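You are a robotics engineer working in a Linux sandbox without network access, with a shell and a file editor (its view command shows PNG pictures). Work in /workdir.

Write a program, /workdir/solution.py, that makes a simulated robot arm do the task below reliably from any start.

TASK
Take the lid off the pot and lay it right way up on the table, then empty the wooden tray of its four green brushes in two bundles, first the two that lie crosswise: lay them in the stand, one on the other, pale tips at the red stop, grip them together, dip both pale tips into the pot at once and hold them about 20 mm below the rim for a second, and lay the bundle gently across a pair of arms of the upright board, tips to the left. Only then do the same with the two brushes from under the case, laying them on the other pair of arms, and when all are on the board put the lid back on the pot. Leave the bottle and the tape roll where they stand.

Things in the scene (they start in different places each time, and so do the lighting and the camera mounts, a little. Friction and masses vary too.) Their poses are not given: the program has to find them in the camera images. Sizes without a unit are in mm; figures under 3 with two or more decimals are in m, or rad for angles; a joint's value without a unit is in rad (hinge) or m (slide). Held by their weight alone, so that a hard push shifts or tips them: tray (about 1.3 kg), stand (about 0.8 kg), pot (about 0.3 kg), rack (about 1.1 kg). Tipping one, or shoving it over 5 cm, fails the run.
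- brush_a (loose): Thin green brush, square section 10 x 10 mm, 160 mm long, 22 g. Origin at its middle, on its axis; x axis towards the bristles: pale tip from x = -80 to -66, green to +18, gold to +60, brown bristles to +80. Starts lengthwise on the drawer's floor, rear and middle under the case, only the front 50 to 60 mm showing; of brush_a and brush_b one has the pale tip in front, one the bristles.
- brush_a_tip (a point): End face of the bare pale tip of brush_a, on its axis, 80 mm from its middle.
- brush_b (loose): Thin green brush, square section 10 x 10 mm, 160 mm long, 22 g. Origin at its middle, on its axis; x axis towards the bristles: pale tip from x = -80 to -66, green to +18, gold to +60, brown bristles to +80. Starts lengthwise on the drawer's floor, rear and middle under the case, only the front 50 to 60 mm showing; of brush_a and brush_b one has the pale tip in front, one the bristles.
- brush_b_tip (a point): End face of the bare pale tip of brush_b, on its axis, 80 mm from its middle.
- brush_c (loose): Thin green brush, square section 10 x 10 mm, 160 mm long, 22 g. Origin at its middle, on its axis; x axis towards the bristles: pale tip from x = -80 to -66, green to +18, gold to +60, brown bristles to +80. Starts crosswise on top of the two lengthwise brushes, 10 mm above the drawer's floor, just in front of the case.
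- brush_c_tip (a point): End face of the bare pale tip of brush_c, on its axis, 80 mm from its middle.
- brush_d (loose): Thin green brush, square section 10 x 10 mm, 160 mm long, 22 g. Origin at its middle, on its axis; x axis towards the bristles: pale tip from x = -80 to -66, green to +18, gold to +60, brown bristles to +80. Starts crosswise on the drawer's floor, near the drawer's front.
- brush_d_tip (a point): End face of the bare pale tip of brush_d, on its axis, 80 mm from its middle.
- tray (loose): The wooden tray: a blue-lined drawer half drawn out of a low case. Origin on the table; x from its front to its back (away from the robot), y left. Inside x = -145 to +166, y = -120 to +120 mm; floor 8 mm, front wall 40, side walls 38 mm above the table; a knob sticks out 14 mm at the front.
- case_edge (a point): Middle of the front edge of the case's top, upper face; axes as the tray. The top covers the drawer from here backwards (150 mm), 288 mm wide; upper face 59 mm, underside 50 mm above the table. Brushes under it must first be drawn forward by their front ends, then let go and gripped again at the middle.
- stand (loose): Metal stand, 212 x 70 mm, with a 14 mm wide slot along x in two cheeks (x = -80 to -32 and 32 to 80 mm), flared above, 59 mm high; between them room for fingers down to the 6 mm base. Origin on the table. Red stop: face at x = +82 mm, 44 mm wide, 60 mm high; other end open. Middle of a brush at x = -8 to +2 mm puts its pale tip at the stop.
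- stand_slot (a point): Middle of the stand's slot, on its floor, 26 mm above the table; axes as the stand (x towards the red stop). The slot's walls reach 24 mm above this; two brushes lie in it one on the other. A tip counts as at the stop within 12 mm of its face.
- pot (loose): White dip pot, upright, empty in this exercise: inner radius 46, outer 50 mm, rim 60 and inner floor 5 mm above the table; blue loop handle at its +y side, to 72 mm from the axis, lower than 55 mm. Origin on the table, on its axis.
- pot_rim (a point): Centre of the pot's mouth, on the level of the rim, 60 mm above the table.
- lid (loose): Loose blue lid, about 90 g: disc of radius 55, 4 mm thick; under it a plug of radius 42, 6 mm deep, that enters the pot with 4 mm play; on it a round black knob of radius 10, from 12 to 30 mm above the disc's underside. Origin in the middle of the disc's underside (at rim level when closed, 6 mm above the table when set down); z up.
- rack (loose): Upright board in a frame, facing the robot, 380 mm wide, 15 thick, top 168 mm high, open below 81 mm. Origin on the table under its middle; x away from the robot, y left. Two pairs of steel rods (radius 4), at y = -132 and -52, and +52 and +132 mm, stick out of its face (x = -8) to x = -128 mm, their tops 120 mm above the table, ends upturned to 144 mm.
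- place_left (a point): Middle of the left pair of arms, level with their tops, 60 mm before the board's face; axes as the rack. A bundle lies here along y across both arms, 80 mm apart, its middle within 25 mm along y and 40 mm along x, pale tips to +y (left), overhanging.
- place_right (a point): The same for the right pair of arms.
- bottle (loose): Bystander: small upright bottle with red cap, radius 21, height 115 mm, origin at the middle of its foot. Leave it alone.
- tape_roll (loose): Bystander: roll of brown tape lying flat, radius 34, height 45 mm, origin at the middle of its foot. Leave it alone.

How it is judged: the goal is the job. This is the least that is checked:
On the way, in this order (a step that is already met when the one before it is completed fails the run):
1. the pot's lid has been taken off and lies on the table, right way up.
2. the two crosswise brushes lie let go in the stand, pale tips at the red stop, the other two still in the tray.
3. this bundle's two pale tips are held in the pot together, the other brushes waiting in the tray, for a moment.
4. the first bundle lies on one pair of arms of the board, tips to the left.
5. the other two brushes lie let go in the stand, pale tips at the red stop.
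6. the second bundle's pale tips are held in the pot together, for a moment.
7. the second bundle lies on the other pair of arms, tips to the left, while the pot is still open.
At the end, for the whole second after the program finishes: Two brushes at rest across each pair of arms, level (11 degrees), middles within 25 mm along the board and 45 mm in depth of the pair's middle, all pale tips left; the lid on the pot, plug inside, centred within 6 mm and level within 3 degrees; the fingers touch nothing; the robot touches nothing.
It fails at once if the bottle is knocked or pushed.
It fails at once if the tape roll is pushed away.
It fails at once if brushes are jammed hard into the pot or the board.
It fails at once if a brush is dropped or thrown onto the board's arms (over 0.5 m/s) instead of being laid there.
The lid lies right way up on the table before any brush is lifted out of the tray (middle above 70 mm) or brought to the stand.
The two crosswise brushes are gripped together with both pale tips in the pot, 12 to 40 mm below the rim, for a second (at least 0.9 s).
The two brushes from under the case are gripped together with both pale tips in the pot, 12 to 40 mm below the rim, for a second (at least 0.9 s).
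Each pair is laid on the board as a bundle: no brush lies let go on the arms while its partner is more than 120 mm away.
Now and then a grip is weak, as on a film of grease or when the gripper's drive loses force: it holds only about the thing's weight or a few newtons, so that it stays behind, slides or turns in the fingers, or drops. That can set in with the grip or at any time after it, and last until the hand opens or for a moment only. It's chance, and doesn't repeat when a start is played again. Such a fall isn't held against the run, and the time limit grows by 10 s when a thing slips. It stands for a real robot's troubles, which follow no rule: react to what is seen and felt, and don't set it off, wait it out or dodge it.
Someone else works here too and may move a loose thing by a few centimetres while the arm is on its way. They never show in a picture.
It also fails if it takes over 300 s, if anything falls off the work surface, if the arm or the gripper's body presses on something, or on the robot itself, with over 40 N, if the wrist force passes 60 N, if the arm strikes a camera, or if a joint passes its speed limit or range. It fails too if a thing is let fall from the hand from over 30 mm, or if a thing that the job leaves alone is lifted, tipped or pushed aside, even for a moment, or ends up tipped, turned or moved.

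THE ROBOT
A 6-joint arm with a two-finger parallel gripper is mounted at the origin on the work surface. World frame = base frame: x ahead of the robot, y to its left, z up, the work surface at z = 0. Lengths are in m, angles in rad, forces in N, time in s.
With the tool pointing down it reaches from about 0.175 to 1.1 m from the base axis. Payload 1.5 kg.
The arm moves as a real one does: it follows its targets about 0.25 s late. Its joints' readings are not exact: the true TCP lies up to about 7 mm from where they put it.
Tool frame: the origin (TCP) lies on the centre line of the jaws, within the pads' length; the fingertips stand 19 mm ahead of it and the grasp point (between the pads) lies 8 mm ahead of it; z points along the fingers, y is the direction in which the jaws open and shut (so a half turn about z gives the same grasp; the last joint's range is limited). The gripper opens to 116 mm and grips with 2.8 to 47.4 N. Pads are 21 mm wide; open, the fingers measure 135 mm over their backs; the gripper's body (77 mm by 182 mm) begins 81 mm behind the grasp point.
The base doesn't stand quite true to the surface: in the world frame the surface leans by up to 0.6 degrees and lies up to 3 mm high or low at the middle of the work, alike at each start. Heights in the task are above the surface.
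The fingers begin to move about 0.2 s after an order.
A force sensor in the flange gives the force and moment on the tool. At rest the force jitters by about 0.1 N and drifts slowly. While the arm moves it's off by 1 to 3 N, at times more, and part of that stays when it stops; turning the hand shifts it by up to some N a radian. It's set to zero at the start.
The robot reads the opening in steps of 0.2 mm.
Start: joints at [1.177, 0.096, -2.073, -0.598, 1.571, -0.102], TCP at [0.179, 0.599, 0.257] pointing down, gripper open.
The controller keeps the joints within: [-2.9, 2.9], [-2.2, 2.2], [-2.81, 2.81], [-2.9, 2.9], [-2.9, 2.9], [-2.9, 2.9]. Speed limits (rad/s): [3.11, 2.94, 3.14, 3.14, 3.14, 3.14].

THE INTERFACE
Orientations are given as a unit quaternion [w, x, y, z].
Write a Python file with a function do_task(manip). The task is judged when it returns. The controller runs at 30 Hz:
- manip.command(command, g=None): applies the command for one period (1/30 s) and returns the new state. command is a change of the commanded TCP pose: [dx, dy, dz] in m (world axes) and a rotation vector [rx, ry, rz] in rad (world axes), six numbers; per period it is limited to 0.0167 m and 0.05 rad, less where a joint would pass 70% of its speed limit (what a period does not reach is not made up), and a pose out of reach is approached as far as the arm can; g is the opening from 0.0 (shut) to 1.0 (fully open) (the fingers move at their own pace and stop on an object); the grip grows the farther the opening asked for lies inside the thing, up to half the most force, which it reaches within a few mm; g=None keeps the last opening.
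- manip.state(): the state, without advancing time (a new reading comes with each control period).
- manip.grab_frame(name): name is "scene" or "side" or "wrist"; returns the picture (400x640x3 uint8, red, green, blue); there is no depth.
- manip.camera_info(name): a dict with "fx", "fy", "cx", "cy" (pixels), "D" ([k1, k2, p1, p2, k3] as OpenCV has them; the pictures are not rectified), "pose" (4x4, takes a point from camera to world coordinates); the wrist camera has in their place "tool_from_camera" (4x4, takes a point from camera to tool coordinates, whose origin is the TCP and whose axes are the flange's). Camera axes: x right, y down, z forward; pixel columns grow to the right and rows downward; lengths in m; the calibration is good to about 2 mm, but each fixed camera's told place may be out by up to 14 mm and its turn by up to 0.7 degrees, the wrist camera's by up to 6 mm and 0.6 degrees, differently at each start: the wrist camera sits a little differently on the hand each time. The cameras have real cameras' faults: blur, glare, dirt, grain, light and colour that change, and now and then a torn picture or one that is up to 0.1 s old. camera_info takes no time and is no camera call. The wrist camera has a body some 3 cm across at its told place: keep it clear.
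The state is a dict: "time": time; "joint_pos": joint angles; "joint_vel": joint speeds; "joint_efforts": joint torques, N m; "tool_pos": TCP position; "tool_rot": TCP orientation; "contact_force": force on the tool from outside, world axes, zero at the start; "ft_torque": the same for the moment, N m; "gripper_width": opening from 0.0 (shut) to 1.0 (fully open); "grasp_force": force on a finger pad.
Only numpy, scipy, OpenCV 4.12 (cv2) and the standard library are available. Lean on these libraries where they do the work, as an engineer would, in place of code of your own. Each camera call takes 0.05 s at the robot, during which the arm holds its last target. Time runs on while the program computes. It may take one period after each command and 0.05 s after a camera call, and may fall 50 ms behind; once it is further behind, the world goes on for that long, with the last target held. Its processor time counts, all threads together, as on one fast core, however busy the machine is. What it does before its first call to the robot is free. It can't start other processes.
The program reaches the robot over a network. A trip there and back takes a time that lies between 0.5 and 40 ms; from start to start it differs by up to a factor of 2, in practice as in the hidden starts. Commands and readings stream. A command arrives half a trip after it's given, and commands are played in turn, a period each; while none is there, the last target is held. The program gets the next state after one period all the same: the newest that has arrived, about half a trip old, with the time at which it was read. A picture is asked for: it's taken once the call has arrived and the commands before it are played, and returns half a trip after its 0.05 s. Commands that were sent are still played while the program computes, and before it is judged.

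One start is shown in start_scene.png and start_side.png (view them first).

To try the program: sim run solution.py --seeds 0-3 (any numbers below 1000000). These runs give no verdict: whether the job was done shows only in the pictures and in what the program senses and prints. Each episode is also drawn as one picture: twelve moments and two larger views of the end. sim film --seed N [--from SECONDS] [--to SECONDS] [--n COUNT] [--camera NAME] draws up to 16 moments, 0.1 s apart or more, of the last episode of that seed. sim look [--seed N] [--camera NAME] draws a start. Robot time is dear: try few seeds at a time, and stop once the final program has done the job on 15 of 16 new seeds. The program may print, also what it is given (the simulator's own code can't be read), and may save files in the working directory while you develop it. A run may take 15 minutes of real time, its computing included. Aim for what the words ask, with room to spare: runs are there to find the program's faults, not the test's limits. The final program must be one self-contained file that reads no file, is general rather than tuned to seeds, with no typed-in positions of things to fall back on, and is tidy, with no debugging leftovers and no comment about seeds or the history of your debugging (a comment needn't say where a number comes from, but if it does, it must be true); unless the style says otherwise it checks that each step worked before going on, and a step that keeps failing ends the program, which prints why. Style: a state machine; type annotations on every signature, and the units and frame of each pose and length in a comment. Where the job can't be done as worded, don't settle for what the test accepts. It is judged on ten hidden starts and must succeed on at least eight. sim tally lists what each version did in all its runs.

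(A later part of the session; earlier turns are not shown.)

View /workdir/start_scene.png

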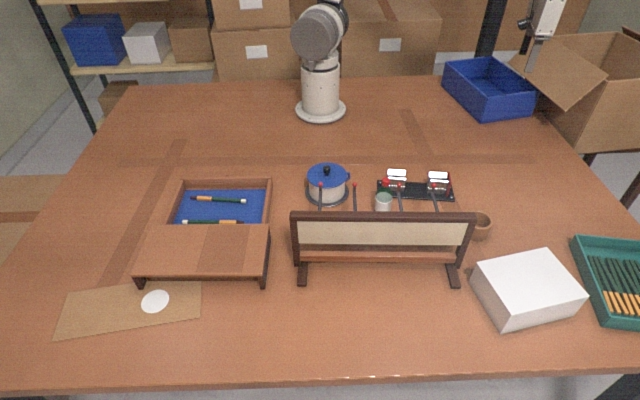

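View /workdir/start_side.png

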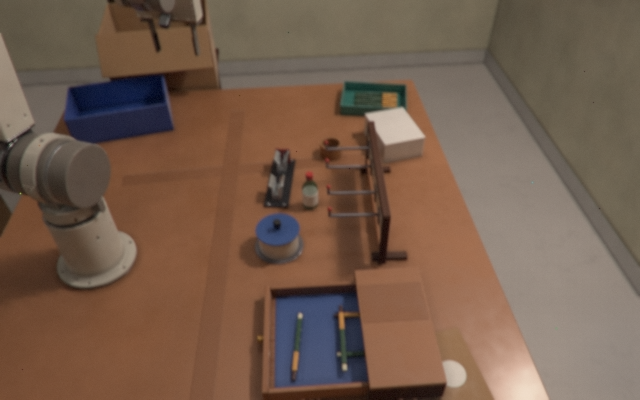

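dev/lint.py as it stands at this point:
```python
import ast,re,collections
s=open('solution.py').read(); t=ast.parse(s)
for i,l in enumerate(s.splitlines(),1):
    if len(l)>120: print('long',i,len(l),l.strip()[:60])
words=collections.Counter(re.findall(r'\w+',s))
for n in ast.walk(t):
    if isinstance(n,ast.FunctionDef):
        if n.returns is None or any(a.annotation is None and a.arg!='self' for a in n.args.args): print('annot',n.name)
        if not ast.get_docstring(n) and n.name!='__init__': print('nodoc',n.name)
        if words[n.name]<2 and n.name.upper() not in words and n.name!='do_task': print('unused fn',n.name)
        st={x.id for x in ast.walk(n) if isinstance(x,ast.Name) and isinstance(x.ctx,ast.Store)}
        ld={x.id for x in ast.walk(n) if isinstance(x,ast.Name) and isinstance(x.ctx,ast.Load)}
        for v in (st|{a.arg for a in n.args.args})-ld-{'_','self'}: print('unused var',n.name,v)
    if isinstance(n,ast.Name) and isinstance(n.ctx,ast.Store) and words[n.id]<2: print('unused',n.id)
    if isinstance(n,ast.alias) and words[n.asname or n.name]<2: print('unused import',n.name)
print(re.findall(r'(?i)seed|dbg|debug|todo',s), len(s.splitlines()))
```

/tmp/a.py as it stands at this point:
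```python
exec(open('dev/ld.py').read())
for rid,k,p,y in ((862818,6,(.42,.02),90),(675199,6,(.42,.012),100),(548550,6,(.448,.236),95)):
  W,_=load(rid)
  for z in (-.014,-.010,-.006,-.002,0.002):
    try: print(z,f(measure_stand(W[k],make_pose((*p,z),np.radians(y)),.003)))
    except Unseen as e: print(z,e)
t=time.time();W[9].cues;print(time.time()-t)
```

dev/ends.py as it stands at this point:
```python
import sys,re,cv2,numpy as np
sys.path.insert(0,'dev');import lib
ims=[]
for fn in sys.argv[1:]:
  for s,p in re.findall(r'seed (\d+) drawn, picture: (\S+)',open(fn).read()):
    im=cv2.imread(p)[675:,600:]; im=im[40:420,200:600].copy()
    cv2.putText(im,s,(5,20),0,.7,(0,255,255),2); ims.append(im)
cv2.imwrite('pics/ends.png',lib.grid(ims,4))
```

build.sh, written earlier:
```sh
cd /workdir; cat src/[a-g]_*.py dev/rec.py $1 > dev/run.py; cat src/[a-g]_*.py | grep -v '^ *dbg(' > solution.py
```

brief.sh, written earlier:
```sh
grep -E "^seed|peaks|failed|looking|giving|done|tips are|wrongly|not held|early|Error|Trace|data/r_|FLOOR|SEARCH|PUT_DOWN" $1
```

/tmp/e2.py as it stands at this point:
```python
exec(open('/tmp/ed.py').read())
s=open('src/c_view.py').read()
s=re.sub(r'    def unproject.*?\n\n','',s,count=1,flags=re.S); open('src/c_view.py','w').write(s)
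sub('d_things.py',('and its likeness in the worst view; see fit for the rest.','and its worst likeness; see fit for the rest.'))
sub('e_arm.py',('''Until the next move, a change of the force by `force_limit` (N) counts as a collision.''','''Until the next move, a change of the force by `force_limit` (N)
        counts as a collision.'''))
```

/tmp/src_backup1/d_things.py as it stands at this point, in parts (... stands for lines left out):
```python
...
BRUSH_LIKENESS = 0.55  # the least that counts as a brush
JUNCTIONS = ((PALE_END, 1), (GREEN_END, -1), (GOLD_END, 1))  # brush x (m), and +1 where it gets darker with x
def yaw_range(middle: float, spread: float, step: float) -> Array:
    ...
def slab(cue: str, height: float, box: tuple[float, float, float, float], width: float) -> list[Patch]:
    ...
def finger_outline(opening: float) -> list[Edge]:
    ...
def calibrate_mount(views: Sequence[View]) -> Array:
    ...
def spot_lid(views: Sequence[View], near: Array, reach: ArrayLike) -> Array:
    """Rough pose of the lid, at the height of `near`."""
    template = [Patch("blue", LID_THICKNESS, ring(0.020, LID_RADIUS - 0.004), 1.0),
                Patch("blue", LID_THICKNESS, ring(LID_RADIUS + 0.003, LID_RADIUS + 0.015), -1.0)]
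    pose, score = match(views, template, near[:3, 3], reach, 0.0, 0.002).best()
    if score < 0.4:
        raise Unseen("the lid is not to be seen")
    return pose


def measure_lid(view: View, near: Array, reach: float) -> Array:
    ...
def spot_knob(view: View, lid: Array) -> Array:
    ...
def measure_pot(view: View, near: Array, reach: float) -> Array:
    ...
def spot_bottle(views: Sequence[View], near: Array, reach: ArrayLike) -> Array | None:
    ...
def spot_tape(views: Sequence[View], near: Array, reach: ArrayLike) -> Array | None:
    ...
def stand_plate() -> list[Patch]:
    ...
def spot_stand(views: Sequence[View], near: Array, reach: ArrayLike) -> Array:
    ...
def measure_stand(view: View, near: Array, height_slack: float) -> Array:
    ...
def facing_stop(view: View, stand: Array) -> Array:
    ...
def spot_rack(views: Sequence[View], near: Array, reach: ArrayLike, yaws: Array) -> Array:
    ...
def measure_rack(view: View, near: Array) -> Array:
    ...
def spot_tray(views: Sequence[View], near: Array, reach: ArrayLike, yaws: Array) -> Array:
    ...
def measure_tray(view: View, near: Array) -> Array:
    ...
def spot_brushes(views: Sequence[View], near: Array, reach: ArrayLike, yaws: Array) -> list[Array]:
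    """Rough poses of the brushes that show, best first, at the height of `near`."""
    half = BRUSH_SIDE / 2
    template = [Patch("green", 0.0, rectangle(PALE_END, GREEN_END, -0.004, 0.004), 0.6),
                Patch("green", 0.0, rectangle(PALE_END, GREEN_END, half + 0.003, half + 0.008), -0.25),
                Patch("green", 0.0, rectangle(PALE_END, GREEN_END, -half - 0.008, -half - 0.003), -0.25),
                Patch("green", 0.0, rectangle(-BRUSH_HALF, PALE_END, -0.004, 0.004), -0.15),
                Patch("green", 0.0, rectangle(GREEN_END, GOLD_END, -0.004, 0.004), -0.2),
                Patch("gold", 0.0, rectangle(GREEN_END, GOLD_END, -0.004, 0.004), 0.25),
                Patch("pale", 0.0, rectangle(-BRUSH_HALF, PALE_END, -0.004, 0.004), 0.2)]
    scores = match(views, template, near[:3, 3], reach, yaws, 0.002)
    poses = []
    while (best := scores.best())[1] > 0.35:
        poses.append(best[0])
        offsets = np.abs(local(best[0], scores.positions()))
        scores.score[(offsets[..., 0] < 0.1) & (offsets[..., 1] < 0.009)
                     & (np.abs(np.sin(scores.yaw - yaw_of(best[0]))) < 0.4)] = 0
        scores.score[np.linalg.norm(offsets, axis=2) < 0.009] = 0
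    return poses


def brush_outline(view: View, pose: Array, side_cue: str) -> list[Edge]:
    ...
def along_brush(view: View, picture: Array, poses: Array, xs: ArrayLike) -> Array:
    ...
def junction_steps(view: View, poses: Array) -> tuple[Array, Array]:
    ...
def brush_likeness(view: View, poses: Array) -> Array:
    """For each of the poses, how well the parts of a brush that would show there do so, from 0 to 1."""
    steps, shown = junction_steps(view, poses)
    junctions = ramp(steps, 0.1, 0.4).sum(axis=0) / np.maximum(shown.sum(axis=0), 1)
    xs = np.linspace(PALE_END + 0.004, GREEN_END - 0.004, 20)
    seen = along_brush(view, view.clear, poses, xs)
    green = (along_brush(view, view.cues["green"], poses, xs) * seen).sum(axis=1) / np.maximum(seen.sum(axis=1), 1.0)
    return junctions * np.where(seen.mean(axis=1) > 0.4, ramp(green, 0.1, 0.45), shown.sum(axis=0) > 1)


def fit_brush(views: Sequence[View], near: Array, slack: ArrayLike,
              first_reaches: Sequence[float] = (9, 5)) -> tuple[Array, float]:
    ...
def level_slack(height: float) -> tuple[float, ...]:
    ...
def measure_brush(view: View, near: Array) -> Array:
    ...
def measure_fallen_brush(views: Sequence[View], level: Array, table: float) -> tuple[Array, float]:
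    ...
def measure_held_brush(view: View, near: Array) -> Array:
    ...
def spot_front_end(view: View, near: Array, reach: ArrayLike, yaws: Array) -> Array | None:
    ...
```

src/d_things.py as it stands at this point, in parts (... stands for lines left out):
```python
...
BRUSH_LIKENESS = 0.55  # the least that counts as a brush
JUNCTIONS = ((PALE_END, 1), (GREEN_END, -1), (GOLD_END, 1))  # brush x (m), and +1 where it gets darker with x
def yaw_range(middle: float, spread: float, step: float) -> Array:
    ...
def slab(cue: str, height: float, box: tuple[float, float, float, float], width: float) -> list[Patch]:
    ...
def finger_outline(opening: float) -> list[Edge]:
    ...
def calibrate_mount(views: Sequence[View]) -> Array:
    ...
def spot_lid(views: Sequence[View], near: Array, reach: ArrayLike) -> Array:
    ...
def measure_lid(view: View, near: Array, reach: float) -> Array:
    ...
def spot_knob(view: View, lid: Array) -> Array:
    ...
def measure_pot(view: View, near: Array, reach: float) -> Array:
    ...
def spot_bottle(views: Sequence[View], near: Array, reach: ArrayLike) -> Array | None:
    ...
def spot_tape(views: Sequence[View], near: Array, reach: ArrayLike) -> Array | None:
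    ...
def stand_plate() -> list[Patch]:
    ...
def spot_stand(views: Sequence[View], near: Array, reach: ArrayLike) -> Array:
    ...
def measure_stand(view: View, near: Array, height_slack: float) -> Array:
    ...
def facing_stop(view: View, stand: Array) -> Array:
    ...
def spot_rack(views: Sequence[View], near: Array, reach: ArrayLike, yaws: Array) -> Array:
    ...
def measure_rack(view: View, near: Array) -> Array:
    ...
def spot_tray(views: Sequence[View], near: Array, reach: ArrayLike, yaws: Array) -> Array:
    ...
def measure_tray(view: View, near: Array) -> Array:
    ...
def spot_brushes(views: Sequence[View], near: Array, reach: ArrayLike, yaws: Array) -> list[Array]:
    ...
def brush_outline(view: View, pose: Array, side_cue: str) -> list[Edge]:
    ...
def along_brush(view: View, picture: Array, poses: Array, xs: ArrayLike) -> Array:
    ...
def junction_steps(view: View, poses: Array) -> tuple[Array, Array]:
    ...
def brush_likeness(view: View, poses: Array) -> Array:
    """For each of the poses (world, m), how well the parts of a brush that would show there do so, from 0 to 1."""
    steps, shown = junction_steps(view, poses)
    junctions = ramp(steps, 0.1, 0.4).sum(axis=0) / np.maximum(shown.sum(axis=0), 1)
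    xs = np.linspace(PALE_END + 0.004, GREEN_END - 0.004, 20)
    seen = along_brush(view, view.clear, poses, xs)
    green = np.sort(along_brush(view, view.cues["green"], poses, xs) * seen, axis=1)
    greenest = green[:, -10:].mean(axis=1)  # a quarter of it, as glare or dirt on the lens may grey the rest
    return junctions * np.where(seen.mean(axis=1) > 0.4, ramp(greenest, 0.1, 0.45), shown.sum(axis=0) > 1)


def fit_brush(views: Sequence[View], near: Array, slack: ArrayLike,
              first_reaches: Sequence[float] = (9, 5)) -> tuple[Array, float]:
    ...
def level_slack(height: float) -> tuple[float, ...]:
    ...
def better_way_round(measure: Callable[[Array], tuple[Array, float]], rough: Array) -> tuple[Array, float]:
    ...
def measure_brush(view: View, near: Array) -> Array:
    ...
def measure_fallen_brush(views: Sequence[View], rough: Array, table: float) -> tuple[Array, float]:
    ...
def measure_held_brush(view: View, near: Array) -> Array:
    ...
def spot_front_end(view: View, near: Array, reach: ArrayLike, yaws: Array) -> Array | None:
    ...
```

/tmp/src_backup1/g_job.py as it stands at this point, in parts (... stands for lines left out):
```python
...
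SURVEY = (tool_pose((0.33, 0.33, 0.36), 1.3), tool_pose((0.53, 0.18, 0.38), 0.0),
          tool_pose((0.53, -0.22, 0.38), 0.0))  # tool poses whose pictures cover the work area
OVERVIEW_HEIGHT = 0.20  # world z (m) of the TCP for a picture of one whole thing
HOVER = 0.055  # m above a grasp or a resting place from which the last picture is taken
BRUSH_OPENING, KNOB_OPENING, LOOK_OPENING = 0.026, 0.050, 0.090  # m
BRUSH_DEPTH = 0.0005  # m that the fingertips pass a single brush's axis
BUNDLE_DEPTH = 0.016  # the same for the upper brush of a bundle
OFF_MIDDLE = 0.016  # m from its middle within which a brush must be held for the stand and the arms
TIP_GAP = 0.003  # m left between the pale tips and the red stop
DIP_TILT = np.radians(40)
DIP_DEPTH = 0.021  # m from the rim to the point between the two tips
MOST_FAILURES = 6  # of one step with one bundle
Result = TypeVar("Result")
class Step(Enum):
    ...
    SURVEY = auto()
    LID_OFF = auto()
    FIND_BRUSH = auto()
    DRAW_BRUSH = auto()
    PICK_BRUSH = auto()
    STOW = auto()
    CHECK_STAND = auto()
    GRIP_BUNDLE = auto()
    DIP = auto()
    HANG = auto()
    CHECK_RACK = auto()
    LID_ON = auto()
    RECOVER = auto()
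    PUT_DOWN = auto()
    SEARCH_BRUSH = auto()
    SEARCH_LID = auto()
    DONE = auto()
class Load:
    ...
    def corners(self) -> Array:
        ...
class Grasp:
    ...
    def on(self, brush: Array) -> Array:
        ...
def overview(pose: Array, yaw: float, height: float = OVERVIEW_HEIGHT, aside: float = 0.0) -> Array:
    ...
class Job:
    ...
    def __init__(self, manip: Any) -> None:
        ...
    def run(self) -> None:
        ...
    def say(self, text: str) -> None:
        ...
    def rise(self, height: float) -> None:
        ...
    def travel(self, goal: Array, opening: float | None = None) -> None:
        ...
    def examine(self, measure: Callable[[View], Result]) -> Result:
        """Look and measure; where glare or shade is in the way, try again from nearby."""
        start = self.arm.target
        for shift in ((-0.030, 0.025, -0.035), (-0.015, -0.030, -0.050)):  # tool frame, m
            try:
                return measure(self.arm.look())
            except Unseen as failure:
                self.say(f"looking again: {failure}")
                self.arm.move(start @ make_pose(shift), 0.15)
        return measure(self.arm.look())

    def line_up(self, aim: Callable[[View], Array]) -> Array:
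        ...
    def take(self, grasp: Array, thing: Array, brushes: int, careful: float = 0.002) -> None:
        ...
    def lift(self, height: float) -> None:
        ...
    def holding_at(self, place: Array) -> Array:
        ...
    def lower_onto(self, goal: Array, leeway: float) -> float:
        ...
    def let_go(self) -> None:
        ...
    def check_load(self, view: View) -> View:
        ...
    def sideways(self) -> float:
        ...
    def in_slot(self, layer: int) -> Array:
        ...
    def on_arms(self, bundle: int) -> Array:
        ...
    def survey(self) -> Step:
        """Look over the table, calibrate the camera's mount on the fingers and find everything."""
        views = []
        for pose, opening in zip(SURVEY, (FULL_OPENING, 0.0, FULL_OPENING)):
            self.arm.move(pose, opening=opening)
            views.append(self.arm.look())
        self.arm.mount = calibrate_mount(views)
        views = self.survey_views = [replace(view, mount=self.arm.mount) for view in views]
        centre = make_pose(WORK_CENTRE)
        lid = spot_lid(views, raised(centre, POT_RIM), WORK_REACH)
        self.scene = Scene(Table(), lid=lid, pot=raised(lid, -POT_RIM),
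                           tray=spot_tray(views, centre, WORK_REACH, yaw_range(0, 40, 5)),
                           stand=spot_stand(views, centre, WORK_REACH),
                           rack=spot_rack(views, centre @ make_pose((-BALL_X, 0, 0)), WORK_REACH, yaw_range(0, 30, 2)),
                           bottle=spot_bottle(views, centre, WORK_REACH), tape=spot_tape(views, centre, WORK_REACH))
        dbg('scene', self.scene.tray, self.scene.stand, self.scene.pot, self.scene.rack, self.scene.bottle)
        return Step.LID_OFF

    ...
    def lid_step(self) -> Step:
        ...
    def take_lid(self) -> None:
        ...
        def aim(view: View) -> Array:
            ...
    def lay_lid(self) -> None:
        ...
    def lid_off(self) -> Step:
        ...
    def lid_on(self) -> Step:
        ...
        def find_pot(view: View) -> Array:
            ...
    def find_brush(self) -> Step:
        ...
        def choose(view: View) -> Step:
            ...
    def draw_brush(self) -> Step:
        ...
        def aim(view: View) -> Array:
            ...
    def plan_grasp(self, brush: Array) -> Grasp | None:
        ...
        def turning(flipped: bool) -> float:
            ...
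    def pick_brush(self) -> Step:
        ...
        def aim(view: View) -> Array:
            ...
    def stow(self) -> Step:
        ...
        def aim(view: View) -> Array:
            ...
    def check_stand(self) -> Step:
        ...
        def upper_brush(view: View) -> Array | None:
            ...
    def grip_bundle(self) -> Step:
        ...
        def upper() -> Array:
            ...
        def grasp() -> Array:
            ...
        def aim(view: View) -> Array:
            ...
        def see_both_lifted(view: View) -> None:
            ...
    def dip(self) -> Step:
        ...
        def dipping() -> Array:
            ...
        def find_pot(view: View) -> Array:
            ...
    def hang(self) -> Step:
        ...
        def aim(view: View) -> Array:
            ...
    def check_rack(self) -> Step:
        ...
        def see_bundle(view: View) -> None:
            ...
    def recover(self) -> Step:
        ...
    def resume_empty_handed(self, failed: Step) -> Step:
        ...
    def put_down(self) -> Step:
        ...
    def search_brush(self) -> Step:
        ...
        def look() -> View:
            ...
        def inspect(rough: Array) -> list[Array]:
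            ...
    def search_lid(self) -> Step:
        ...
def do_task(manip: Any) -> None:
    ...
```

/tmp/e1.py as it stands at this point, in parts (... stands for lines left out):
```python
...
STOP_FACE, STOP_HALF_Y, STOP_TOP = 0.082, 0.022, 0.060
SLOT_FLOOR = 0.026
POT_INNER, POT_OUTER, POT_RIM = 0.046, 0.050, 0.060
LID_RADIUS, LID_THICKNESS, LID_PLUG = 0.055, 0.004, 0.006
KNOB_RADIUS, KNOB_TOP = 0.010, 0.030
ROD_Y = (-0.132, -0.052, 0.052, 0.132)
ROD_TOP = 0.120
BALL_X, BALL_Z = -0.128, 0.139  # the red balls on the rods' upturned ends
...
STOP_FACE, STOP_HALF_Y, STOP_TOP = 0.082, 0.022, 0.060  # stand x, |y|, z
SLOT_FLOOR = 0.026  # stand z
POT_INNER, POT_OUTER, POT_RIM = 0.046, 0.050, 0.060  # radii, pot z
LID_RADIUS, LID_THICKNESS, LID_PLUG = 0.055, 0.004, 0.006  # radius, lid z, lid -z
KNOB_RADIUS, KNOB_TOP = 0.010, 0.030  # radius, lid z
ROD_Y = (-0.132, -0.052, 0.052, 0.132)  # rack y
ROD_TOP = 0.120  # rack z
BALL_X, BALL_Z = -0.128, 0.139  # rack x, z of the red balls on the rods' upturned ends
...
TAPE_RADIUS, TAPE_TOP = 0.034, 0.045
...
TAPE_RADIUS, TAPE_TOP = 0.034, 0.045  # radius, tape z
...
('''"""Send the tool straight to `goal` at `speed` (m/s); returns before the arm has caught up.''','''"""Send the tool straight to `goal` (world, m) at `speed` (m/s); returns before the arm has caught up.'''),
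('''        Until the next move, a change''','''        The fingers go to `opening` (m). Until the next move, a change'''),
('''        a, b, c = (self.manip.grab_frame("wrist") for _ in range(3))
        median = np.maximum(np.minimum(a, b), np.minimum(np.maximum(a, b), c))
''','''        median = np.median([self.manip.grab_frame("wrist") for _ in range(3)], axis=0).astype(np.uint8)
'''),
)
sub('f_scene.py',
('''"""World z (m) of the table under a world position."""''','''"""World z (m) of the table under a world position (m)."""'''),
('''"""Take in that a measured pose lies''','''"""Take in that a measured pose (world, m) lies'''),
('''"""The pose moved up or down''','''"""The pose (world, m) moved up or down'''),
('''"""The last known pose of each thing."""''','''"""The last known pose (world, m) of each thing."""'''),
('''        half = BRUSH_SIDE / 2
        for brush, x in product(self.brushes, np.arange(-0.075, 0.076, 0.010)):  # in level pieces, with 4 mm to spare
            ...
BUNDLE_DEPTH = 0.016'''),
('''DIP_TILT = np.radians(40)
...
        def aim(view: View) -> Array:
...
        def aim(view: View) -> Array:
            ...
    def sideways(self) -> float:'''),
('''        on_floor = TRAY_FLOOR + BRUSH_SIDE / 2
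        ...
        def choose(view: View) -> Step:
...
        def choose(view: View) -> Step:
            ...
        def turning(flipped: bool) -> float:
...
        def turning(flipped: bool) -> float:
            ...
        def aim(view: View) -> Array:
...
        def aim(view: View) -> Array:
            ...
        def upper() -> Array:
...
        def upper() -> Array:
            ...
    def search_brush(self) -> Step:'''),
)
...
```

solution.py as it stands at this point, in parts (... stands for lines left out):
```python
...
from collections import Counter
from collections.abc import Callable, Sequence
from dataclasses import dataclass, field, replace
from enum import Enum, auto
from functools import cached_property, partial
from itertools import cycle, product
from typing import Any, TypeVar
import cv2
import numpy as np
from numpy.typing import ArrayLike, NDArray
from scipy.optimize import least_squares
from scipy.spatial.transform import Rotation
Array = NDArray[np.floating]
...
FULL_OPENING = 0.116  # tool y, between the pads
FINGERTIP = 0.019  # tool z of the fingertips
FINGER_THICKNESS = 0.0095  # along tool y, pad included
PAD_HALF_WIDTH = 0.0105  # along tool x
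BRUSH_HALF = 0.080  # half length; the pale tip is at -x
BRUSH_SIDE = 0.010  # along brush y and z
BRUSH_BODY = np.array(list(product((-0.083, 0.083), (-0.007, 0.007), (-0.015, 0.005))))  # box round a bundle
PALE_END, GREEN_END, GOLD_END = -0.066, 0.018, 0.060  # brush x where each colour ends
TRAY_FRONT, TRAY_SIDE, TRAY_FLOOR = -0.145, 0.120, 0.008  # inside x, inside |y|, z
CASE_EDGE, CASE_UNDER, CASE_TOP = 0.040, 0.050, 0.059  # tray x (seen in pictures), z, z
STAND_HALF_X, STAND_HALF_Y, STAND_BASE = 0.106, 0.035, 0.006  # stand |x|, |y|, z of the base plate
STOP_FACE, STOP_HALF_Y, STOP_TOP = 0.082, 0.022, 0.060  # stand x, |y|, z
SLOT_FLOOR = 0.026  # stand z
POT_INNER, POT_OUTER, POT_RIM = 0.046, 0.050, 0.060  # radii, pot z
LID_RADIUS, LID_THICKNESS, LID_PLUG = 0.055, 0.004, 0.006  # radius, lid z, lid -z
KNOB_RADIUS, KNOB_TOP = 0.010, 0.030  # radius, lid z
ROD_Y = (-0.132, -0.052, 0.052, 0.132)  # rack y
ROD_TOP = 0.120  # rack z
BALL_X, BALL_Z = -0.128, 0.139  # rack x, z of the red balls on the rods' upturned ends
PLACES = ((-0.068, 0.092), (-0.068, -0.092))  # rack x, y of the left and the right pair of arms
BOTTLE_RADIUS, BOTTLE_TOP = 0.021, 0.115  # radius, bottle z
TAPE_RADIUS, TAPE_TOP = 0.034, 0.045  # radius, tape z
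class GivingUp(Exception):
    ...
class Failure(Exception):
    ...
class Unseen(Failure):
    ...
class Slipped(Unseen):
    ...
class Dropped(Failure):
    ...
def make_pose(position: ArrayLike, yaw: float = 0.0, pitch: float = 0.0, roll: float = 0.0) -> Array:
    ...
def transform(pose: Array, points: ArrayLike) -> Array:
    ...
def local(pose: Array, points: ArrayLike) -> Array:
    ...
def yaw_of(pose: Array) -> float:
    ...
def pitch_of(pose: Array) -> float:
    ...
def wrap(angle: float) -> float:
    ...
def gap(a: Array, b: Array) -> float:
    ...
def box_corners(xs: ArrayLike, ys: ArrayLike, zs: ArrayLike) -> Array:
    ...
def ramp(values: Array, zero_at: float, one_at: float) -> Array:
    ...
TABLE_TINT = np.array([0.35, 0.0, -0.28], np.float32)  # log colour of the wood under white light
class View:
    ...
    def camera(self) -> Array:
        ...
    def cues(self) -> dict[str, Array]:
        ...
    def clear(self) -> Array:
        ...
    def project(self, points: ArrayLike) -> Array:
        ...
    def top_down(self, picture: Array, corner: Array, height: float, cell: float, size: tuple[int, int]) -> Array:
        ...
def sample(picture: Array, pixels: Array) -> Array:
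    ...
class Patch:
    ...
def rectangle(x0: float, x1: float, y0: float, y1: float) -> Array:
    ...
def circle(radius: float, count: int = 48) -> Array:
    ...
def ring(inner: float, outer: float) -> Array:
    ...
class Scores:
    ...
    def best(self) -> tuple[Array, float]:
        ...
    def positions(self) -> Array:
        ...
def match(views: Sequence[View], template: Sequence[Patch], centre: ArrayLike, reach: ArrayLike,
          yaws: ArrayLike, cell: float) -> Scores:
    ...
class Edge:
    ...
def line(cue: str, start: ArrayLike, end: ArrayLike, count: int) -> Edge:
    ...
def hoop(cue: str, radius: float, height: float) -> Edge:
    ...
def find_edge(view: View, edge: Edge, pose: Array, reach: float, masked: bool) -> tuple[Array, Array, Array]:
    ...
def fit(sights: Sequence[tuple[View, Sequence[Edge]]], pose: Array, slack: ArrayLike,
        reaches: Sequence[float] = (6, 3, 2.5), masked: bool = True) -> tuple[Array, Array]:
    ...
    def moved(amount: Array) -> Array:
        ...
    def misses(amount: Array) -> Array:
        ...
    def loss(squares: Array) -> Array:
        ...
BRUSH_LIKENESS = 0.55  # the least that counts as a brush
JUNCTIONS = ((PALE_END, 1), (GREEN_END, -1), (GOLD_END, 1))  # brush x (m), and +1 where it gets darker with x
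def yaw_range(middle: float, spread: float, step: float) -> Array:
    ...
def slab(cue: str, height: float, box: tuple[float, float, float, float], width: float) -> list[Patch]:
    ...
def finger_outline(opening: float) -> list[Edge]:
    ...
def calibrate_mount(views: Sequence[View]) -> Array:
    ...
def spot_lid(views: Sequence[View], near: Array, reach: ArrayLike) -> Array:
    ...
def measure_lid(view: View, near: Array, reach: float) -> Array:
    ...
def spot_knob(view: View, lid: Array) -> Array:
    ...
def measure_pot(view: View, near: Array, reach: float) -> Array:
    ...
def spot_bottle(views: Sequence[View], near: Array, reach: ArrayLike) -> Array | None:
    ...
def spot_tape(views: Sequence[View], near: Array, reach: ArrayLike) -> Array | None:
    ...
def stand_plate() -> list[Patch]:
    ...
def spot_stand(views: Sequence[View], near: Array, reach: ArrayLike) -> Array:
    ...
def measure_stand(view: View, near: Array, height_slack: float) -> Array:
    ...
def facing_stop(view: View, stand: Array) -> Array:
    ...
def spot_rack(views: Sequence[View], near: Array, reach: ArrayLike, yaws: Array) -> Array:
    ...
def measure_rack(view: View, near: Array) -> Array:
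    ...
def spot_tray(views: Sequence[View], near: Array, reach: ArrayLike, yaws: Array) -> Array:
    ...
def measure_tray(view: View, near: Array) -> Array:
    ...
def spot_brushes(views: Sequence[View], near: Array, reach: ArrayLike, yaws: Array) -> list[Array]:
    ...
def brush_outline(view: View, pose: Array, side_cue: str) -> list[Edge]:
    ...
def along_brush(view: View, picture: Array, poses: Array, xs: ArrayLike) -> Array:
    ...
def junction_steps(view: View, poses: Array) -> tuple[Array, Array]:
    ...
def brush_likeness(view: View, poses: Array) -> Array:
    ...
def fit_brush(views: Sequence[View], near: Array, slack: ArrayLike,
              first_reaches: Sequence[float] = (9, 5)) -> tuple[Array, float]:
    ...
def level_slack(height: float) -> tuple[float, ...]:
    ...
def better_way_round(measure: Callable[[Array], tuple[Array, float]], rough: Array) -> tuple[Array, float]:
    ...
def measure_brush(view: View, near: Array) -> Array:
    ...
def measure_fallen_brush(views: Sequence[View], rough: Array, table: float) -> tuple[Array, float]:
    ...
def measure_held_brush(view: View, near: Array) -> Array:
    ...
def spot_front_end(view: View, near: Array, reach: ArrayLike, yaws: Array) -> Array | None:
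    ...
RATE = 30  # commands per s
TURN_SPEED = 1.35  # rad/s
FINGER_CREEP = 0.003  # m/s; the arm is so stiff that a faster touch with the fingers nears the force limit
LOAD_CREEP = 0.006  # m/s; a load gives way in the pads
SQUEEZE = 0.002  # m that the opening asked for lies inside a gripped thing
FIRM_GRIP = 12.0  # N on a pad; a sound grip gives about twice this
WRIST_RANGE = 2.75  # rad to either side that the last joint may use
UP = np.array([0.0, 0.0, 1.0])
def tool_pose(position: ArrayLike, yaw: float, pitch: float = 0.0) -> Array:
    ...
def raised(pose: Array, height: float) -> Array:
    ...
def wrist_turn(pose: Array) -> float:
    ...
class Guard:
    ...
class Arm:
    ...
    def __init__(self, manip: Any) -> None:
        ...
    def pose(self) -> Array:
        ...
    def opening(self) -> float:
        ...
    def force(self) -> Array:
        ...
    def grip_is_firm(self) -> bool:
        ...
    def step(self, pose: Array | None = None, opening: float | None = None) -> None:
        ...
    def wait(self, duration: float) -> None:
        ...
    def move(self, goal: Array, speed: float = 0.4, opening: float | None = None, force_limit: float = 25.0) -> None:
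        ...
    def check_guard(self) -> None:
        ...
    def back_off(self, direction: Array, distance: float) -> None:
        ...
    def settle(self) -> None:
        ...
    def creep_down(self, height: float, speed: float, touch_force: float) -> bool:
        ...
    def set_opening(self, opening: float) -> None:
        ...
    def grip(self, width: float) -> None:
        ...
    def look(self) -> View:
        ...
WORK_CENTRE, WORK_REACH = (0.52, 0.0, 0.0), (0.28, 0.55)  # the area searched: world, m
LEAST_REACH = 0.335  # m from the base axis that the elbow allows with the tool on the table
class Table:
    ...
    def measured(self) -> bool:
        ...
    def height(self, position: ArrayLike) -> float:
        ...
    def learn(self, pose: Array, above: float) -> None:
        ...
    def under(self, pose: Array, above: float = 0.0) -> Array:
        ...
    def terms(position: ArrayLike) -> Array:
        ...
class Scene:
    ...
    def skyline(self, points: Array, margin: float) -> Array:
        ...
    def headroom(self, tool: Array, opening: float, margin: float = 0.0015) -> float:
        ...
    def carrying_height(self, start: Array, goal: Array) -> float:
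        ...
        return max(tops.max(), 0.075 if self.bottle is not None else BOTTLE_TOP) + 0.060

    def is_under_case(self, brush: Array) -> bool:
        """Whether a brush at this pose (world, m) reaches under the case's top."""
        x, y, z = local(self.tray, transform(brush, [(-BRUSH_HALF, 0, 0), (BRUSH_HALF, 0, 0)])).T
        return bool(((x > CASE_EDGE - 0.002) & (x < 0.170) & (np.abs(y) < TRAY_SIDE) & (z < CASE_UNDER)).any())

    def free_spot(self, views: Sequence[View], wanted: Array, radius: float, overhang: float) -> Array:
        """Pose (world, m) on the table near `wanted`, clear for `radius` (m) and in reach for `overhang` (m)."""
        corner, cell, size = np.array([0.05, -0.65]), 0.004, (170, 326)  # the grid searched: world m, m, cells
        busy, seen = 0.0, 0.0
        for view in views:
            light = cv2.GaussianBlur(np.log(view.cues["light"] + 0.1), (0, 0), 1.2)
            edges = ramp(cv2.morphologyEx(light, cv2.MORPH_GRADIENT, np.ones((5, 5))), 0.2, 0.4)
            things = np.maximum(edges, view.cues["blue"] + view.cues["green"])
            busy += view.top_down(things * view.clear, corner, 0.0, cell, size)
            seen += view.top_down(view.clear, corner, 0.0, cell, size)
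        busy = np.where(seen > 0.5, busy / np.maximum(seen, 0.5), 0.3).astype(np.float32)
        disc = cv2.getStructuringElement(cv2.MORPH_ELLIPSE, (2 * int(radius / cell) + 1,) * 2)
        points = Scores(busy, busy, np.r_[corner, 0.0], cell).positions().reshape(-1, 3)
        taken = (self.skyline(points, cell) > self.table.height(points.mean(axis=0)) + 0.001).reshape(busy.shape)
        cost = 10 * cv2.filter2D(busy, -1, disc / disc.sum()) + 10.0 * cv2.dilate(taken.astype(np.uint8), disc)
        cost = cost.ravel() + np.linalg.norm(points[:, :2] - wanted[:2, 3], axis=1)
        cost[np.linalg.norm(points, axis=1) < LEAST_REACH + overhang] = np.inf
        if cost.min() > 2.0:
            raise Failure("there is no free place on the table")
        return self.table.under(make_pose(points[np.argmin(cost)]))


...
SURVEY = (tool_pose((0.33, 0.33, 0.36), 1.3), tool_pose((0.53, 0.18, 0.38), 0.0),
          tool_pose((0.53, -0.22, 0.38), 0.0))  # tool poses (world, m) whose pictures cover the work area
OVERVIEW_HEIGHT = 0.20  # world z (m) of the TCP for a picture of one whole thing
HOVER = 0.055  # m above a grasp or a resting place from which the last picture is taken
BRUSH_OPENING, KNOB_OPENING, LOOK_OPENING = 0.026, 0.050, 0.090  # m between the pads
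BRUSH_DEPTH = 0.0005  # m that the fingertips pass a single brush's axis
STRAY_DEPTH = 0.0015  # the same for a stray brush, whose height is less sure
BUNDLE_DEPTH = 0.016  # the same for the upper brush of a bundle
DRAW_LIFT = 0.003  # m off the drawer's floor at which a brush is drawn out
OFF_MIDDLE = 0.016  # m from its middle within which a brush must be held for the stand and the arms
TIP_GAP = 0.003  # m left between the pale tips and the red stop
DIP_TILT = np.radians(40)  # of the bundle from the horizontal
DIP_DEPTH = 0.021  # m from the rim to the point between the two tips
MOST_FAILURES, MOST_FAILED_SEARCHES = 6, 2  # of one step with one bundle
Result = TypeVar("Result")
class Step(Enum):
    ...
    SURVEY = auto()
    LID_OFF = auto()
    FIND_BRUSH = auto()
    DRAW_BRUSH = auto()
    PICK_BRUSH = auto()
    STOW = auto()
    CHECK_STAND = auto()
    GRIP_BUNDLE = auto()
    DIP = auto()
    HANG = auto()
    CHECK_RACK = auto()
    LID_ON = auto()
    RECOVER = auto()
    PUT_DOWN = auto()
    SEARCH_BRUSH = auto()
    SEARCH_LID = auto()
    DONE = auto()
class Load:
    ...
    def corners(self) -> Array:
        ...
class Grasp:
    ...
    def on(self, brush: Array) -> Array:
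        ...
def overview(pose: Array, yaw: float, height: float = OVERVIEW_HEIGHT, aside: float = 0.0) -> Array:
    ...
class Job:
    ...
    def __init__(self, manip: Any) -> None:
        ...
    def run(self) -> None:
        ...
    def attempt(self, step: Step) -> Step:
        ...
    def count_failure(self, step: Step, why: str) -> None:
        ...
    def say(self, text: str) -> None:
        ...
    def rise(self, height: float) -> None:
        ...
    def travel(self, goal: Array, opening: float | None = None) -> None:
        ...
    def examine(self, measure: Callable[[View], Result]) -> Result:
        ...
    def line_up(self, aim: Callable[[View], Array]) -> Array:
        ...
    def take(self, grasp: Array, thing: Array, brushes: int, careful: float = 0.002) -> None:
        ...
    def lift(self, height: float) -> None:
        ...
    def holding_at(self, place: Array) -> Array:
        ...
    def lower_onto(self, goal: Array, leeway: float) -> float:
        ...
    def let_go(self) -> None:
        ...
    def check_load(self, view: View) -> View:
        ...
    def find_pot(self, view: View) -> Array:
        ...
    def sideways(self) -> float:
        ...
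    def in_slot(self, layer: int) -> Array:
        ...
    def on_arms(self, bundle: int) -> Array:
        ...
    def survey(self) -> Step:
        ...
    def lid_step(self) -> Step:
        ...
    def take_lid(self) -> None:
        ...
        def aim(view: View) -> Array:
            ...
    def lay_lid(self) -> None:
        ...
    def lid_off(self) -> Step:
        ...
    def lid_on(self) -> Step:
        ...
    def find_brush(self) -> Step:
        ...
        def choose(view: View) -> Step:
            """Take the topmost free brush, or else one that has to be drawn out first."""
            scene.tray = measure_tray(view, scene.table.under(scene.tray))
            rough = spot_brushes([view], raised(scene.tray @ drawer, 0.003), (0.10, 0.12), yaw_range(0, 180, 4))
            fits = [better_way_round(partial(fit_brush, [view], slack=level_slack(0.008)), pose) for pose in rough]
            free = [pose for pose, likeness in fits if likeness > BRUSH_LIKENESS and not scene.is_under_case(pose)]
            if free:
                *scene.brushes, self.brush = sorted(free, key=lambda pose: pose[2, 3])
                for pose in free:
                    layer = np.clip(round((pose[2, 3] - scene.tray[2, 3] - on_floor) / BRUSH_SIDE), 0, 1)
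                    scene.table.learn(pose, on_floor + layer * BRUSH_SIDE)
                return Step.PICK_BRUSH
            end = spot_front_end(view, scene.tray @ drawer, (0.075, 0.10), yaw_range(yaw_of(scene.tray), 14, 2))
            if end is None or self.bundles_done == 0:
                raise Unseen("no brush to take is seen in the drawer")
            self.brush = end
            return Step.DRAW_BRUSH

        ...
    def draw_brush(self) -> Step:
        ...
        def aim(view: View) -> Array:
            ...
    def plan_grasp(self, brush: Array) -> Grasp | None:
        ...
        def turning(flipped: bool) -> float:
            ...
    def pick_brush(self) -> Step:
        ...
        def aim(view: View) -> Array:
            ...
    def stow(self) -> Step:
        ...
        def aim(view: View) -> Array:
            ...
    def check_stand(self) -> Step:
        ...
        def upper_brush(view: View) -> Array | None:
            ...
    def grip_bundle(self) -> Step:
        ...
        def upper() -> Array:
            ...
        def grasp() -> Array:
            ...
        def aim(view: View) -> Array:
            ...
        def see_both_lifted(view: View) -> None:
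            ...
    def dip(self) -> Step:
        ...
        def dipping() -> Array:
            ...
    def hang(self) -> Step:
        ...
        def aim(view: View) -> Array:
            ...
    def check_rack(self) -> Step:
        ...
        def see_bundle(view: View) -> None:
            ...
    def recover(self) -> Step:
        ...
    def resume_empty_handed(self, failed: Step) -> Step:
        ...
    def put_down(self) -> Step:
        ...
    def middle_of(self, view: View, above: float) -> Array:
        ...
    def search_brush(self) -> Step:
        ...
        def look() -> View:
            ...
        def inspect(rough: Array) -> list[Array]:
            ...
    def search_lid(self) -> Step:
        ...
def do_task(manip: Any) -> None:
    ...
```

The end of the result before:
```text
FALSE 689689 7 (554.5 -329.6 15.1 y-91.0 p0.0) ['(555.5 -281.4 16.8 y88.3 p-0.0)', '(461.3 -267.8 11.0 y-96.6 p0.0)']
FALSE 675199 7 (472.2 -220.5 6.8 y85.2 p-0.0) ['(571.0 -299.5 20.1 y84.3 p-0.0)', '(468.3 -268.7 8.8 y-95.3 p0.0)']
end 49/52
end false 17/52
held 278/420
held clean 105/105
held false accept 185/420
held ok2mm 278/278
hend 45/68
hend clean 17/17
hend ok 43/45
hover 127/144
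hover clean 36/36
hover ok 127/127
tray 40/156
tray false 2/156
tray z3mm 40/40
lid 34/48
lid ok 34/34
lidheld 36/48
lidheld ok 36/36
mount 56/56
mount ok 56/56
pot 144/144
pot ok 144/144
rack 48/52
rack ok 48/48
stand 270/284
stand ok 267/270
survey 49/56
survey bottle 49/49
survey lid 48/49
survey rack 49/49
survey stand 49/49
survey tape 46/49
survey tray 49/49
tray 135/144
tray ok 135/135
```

```bash
cd /workdir && cat > /tmp/e9.py <<'E'
exec(open('/tmp/ed.py').read())
sub('d_things.py',
('''    if score < 0.4:
        raise Unseen("the lid is not''','''    if score < 0.25:
        raise Unseen("the lid is not'''),
('ramp(greenest, 0.1, 0.45)','ramp(greenest, 0.05, 0.3)'),
('ramp(steps, 0.1, 0.4)','ramp(steps, 0.08, 0.3)'),
)
sub('g_job.py',
('''        """Look and measure; where glare or shade is in the way, try again from nearby."""
        start = self.arm.target
        for shift in ((-0.030, 0.025, -0.035), (-0.015, -0.030, -0.050)):  # tool frame, m
''','''        """Look and measure; where glare, shade or dirt is in the way, try again from nearby with the hand turned."""
        start = self.arm.target
        for shift, turn in (((-0.020, 0.032, -0.040), 0.4), ((-0.015, -0.034, -0.050), -0.4)):  # tool frame, m; rad
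'''),
('''                self.arm.move(start @ make_pose(shift), 0.15)
''','''                self.arm.move(tool_pose(transform(start, shift), yaw_of(start) + turn, pitch_of(start)), 0.15)
'''),
('''        views = []
        for pose, opening in zip(SURVEY, (FULL_OPENING, 0.0, FULL_OPENING)):
            self.arm.move(pose, opening=opening)
''','''        views = []
        shift = make_pose((0, (0.0, 0.07, -0.07)[self.failures[Step.SURVEY, 0] % 3], 0))  # world, m; new on each try
        for pose, opening in zip(SURVEY, (FULL_OPENING, 0.0, FULL_OPENING)):
            self.arm.move(shift @ pose, opening=opening)
'''),
)
E
python3 /tmp/e9.py; sh dev/build.sh; python3 dev/lint.py
cat > /tmp/a.py <<'E'
exec(open('dev/ld.py').read())
for rid in (862818,862811,900402,689439,689689,689538,689861,675199,548550,232600,232585):
    V,L=load(rid)
    st=spot_stand(V[:3],make_pose(WORK_CENTRE),WORK_REACH); st[2,3]=-.006; out=[]
    for i,v in enumerate(V[3:],3):
        if gap(v.tool,st)<.1 and abs(v.tool[2,3]-.2)<.005:
            try: st=measure_stand(v,st,.003)
            except Unseen: continue
            P=[st@make_pose((-.001,0,.031),np.pi)]
            P+=spot_brushes([v],raised(P[0],.005),.06,np.r_[yaw_range(yaw_of(P[0]),4,2),yaw_range(yaw_of(st),4,2)])
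            if v.opening>.05: out.append('%d:'%i+'/'.join('%.2f'%fit_brush([v],p,level_slack(.008))[1] for p in P))
            else:
                h=replace(v,hidden=(transform(v.tool@np.linalg.inv(Grasp(0,BUNDLE_DEPTH).on(np.eye(4))),BRUSH_BODY),))
                out.append('%d:L%.2f'%(i,brush_likeness(h,P[0][None])[0]))
    print(rid,*out)
E
python3 /tmp/a.py; (GLARE=1 python3 dev/t_dirt.py | grep -v "^[0-9 ]" > /tmp/g1.txt &  GLARE=1 python3 dev/t_dirt2.py > /tmp/g2.txt & python3 dev/t_dirt.py | grep -v "^[0-9 ]" > /tmp/g3.txt; wait); cat /tmp/g1.txt; grep lid /tmp/g2.txt; echo DIRT; cat /tmp/g3.txt
```

```text
[] 1763
862818 6:0.00 10:1.00/1.00 14:1.00/1.00 16:L0.00
862811
900402 13:1.00/1.00 17:1.00/1.00 19:L0.00 30:1.00/1.00 40:1.00/1.00 42:L0.00
689439 6:0.00 10:1.00/1.00 14:1.00/1.00 16:L0.00 27:1.00/1.00 30:1.00/1.00 36:1.00/1.00 38:L0.00
689689 6:0.14 10:1.00/1.00 14:1.00/1.00 16:L0.00 27:1.00/1.00 33:1.00/1.00 35:L0.00
689538 6:0.00 14:1.00/1.00 18:1.00/1.00 20:L0.00 31:1.00/0.67 37:1.00/1.00 39:L0.00
689861 6:0.00 10:1.00/0.67 14:1.00/1.00 16:L0.00 31:1.00/0.67 37:1.00/1.00 39:L0.00
675199 6:0.00 10:1.00/1.00 14:1.00/1.00 16:L0.00 24:1.00/1.00 30:1.00/1.00 32:1.00/1.00 34:L0.00 42:1.00/1.00 48:1.00/1.00 50:L0.00 63:1.00/1.00 72:1.00/1.00
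548550 6:0.00 10:1.00/1.00 14:1.00/1.00 16:L0.00 26:1.00/1.00
232600 9:1.00/1.00 13:1.00/1.00 15:L0.00
232585 9:1.00/0.67 13:1.00/1.00 15:L0.00
FALSE 689689 7 (554.5 -329.6 15.1 y-91.0 p0.0) ['(555.5 -281.4 16.8 y88.3 p-0.0)', '(461.3 -267.8 11.0 y-96.6 p0.0)']
end 49/52
end false 17/52
held 329/420
held clean 105/105
held false accept 189/420
held ok2mm 329/329
hend 45/68
hend clean 17/17
hend ok 43/45
hover 136/144
hover clean 36/36
hover ok 136/136
tray 41/156
tray false 1/156
tray z3mm 41/41
lid 38/48
lid ok 38/38
lidheld 43/48
lidheld ok 43/43
survey lid 48/49
DIRT
end 49/52
end false 18/52
held 419/420
held clean 105/105
held false accept 189/420
held ok2mm 419/419
hend 67/68
hend clean 17/17
hend ok 67/67
hover 144/144
hover clean 36/36
hover ok 144/144
tray 129/156
tray false 0/156
tray z3mm 129/129
```

```bash
cd /workdir && sed -i 's/while (best := scores.best())\[1\] > 0.35:/while (best := scores.best())[1] > 0.27:/' src/d_things.py && (GLARE=1 python3 dev/t_dirt.py | grep "^tray\|FALSE" > /tmp/g1.txt & python3 dev/t_dirt.py | grep "^tray\|FALSE" > /tmp/g3.txt; wait); cat /tmp/g1.txt /tmp/g3.txt; cat > /tmp/a.py <<'E'
exec(open('dev/ld.py').read())
for rid in (862818,862811,900402,689439,689689,689538,689861,675199,548550):
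    V,L=load(rid); out=[]
    tray=spot_tray(V[:3],make_pose(WORK_CENTRE),WORK_REACH,yaw_range(0,40,5)); tray[2,3]=-.003
    drawer=make_pose(((TRAY_FRONT+CASE_EDGE)/2,0,.013))
    for i,v in enumerate(V[3:],3):
        if abs(v.opening-.09)<.003 and abs(v.tool[2,3]-.22)<.005:
            out.append('/'.join('%.2f'%better_way_round(partial(fit_brush,[v],slack=level_slack(.008)),p)[1] for p in spot_brushes([v],raised(tray@drawer,.003),(.1,.12),yaw_range(0,180,4))) or '-')
    n=[len(spot_brushes([v],make_pose((*(v.camera@make_pose((0,0,.45)))[:2,3],.02)),.3,yaw_range(0,180,4))) for v in V[:3]]
    print(rid,*out,n)
E
python3 /tmp/a.py
```

```text
FALSE 900402 6 (572.4 -231.0 17.7 y-98.7 p0.0) ['(553.0 -281.1 19.5 y93.5 p-0.0)', '(451.5 -296.5 9.7 y-81.5 p0.0)']
tray 62/184
tray false 1/184
tray z3mm 62/62
FALSE 689689 7 (540.9 -384.2 24.9 y-105.1 p0.0) ['(555.5 -281.4 16.8 y88.3 p-0.0)', '(461.3 -267.8 11.0 y-96.6 p0.0)']
FALSE 548550 11 (405.2 -244.2 -32.3 y167.1 p-0.0) ['(469.1 -271.0 10.8 y-93.5 p0.0)', '(407.7 -253.3 -21.7 y163.3 p-0.0)']
tray 154/184
tray false 2/184
tray z3mm 154/154
862818 1.00/1.00 1.00 - - [5, 0, 5]
862811 1.00/1.00/0.00/0.00/0.25/0.67/0.33 [11, 3, 14]
900402 1.00/1.00/0.00/0.00/0.33 1.00/0.00/0.00 0.00/0.33 1.00/0.00 0.00 1.00/0.00 [12, 4, 19]
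689439 1.00/1.00/0.00/0.45/0.00/0.67/0.00 1.00/0.00/0.50/0.00/0.67/0.00 0.00/0.50/0.00/0.00/0.00 1.00/0.00/0.00/0.00/0.00 0.00/0.00/0.00/0.00 1.00/0.00/0.00/0.00/0.00/0.00 [21, 24, 30]
689689 1.00/1.00/0.11/0.50/0.00 1.00/0.26 0.52 1.00 - 1.00 [15, 11, 20]
689538 1.00/1.00/0.00/0.00 1.00/0.00/0.00 0.00/0.00 1.00/0.00/0.00 0.00 1.00/0.00 [8, 1, 19]
689861 1.00/1.00/0.00 1.00/0.00/0.00 0.00 1.00/0.00/0.00 0.00 1.00/0.00/0.00 [9, 0, 13]
675199 1.00/1.00/0.67/0.00/0.33/0.67 1.00/0.00/0.50/0.67 0.00/0.50 0.92/0.00 1.00/0.98/0.00 0.93/0.00 1.00/0.00 [18, 4, 40]
548550 1.00/1.00/0.00/0.38/0.00/0.67/0.00 1.00/0.00/0.50/0.00/0.67/0.00 [21, 24, 30]
```

```bash
cd /workdir && sed -i 's/while (best := scores.best())\[1\] > 0.27:/while (best := scores.best())[1] > 0.35:/' src/d_things.py && cat > /tmp/e10.py <<'E'
exec(open('/tmp/ed.py').read())
sub('f_scene.py',('''    def free_spot(''','''    def is_free_in_drawer(self, brush: Array) -> bool:
        """Whether a brush at this pose (world, m) lies in the open part of the drawer, on its floor or on a brush."""
        x, y, z = local(self.tray, transform(brush, [(-BRUSH_HALF, 0, 0), (BRUSH_HALF, 0, 0)])).T
        inside = (x > TRAY_FRONT - 0.004) & (np.abs(y) < TRAY_SIDE + 0.004) & (z > TRAY_FLOOR - 0.004) & (z < 0.032)
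        return bool(inside.all()) and not self.is_under_case(brush)

    def free_spot('''))
sub('g_job.py',('likeness > BRUSH_LIKENESS and not scene.is_under_case(pose)]','likeness > BRUSH_LIKENESS and scene.is_free_in_drawer(pose)]'))
E
python3 /tmp/e10.py; sh dev/build.sh; python3 dev/lint.py; md5sum solution.py; sim run solution.py --seeds 300-303 > x1.txt; sh dev/brief.sh x1.txt | cut -c1-200; python3 dev/ends.py x1.txt
```

View /workdir/pics/ends.png

```text
[] 1769
d18344ddf74cf472dec108d36f1bcde2  solution.py
seed 300: ran (188.21 s, 3.12 s of it while the program computed)
  peaks (forces smoothed over 0.04 s; joint_speed as a share of its limit): {'wrist_N': 11.59, 'joint_speed': 0.55}; upsets: ['stand was moved 15 mm at 11.1 s']
      72.5 s  the tips are 16 and 24 mm below the rim
     123.1 s  DRAW_BRUSH failed: no brush is seen to have come out from under the case
     161.2 s  the tips are 16 and 24 mm below the rim
     186.9 s  the job is done
seed 301: ran (186.32 s, 2.91 s of it while the program computed)
  peaks (forces smoothed over 0.04 s; joint_speed as a share of its limit): {'wrist_N': 9.28, 'joint_speed': 0.56}; upsets: ['stand was moved 23 mm at 9.4 s']
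      72.6 s  the tips are 16 and 24 mm below the rim
     128.5 s  PICK_BRUSH failed: the grip is only 8.3 N
     159.2 s  the tips are 16 and 24 mm below the rim
     185.0 s  the job is done
seed 302: ran (199.32 s, 3.01 s of it while the program computed)
  peaks (forces smoothed over 0.04 s; joint_speed as a share of its limit): {'wrist_N': 8.72, 'joint_speed': 0.6}; upsets: ['stand was moved 35 mm at 13.9 s']
      73.3 s  the tips are 16 and 24 mm below the rim
     119.9 s  DRAW_BRUSH failed: the grip is only 1.8 N
     160.8 s  the tips are 16 and 24 mm below the rim
     176.5 s  LID_ON failed: the grip is only 4.7 N
     177.8 s  SEARCH_LID
     188.4 s  looking again: the pot's rim does not fit
     198.0 s  the job is done
seed 303: ran (176.37 s, 3.19 s of it while the program computed)
  peaks (forces smoothed over 0.04 s; joint_speed as a share of its limit): {'wrist_N': 9.57, 'joint_speed': 0.56}
      72.0 s  the tips are 16 and 24 mm below the rim
     149.5 s  the tips are 16 and 24 mm below the rim
     175.1 s  the job is done
seed 300 drawn, picture: /workdir/pics/film_52_300.png
seed 301 drawn, picture: /workdir/pics/film_52_301.png
seed 302 drawn, picture: /workdir/pics/film_52_302.png
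seed 303 drawn, picture: /workdir/pics/film_52_303.png
```

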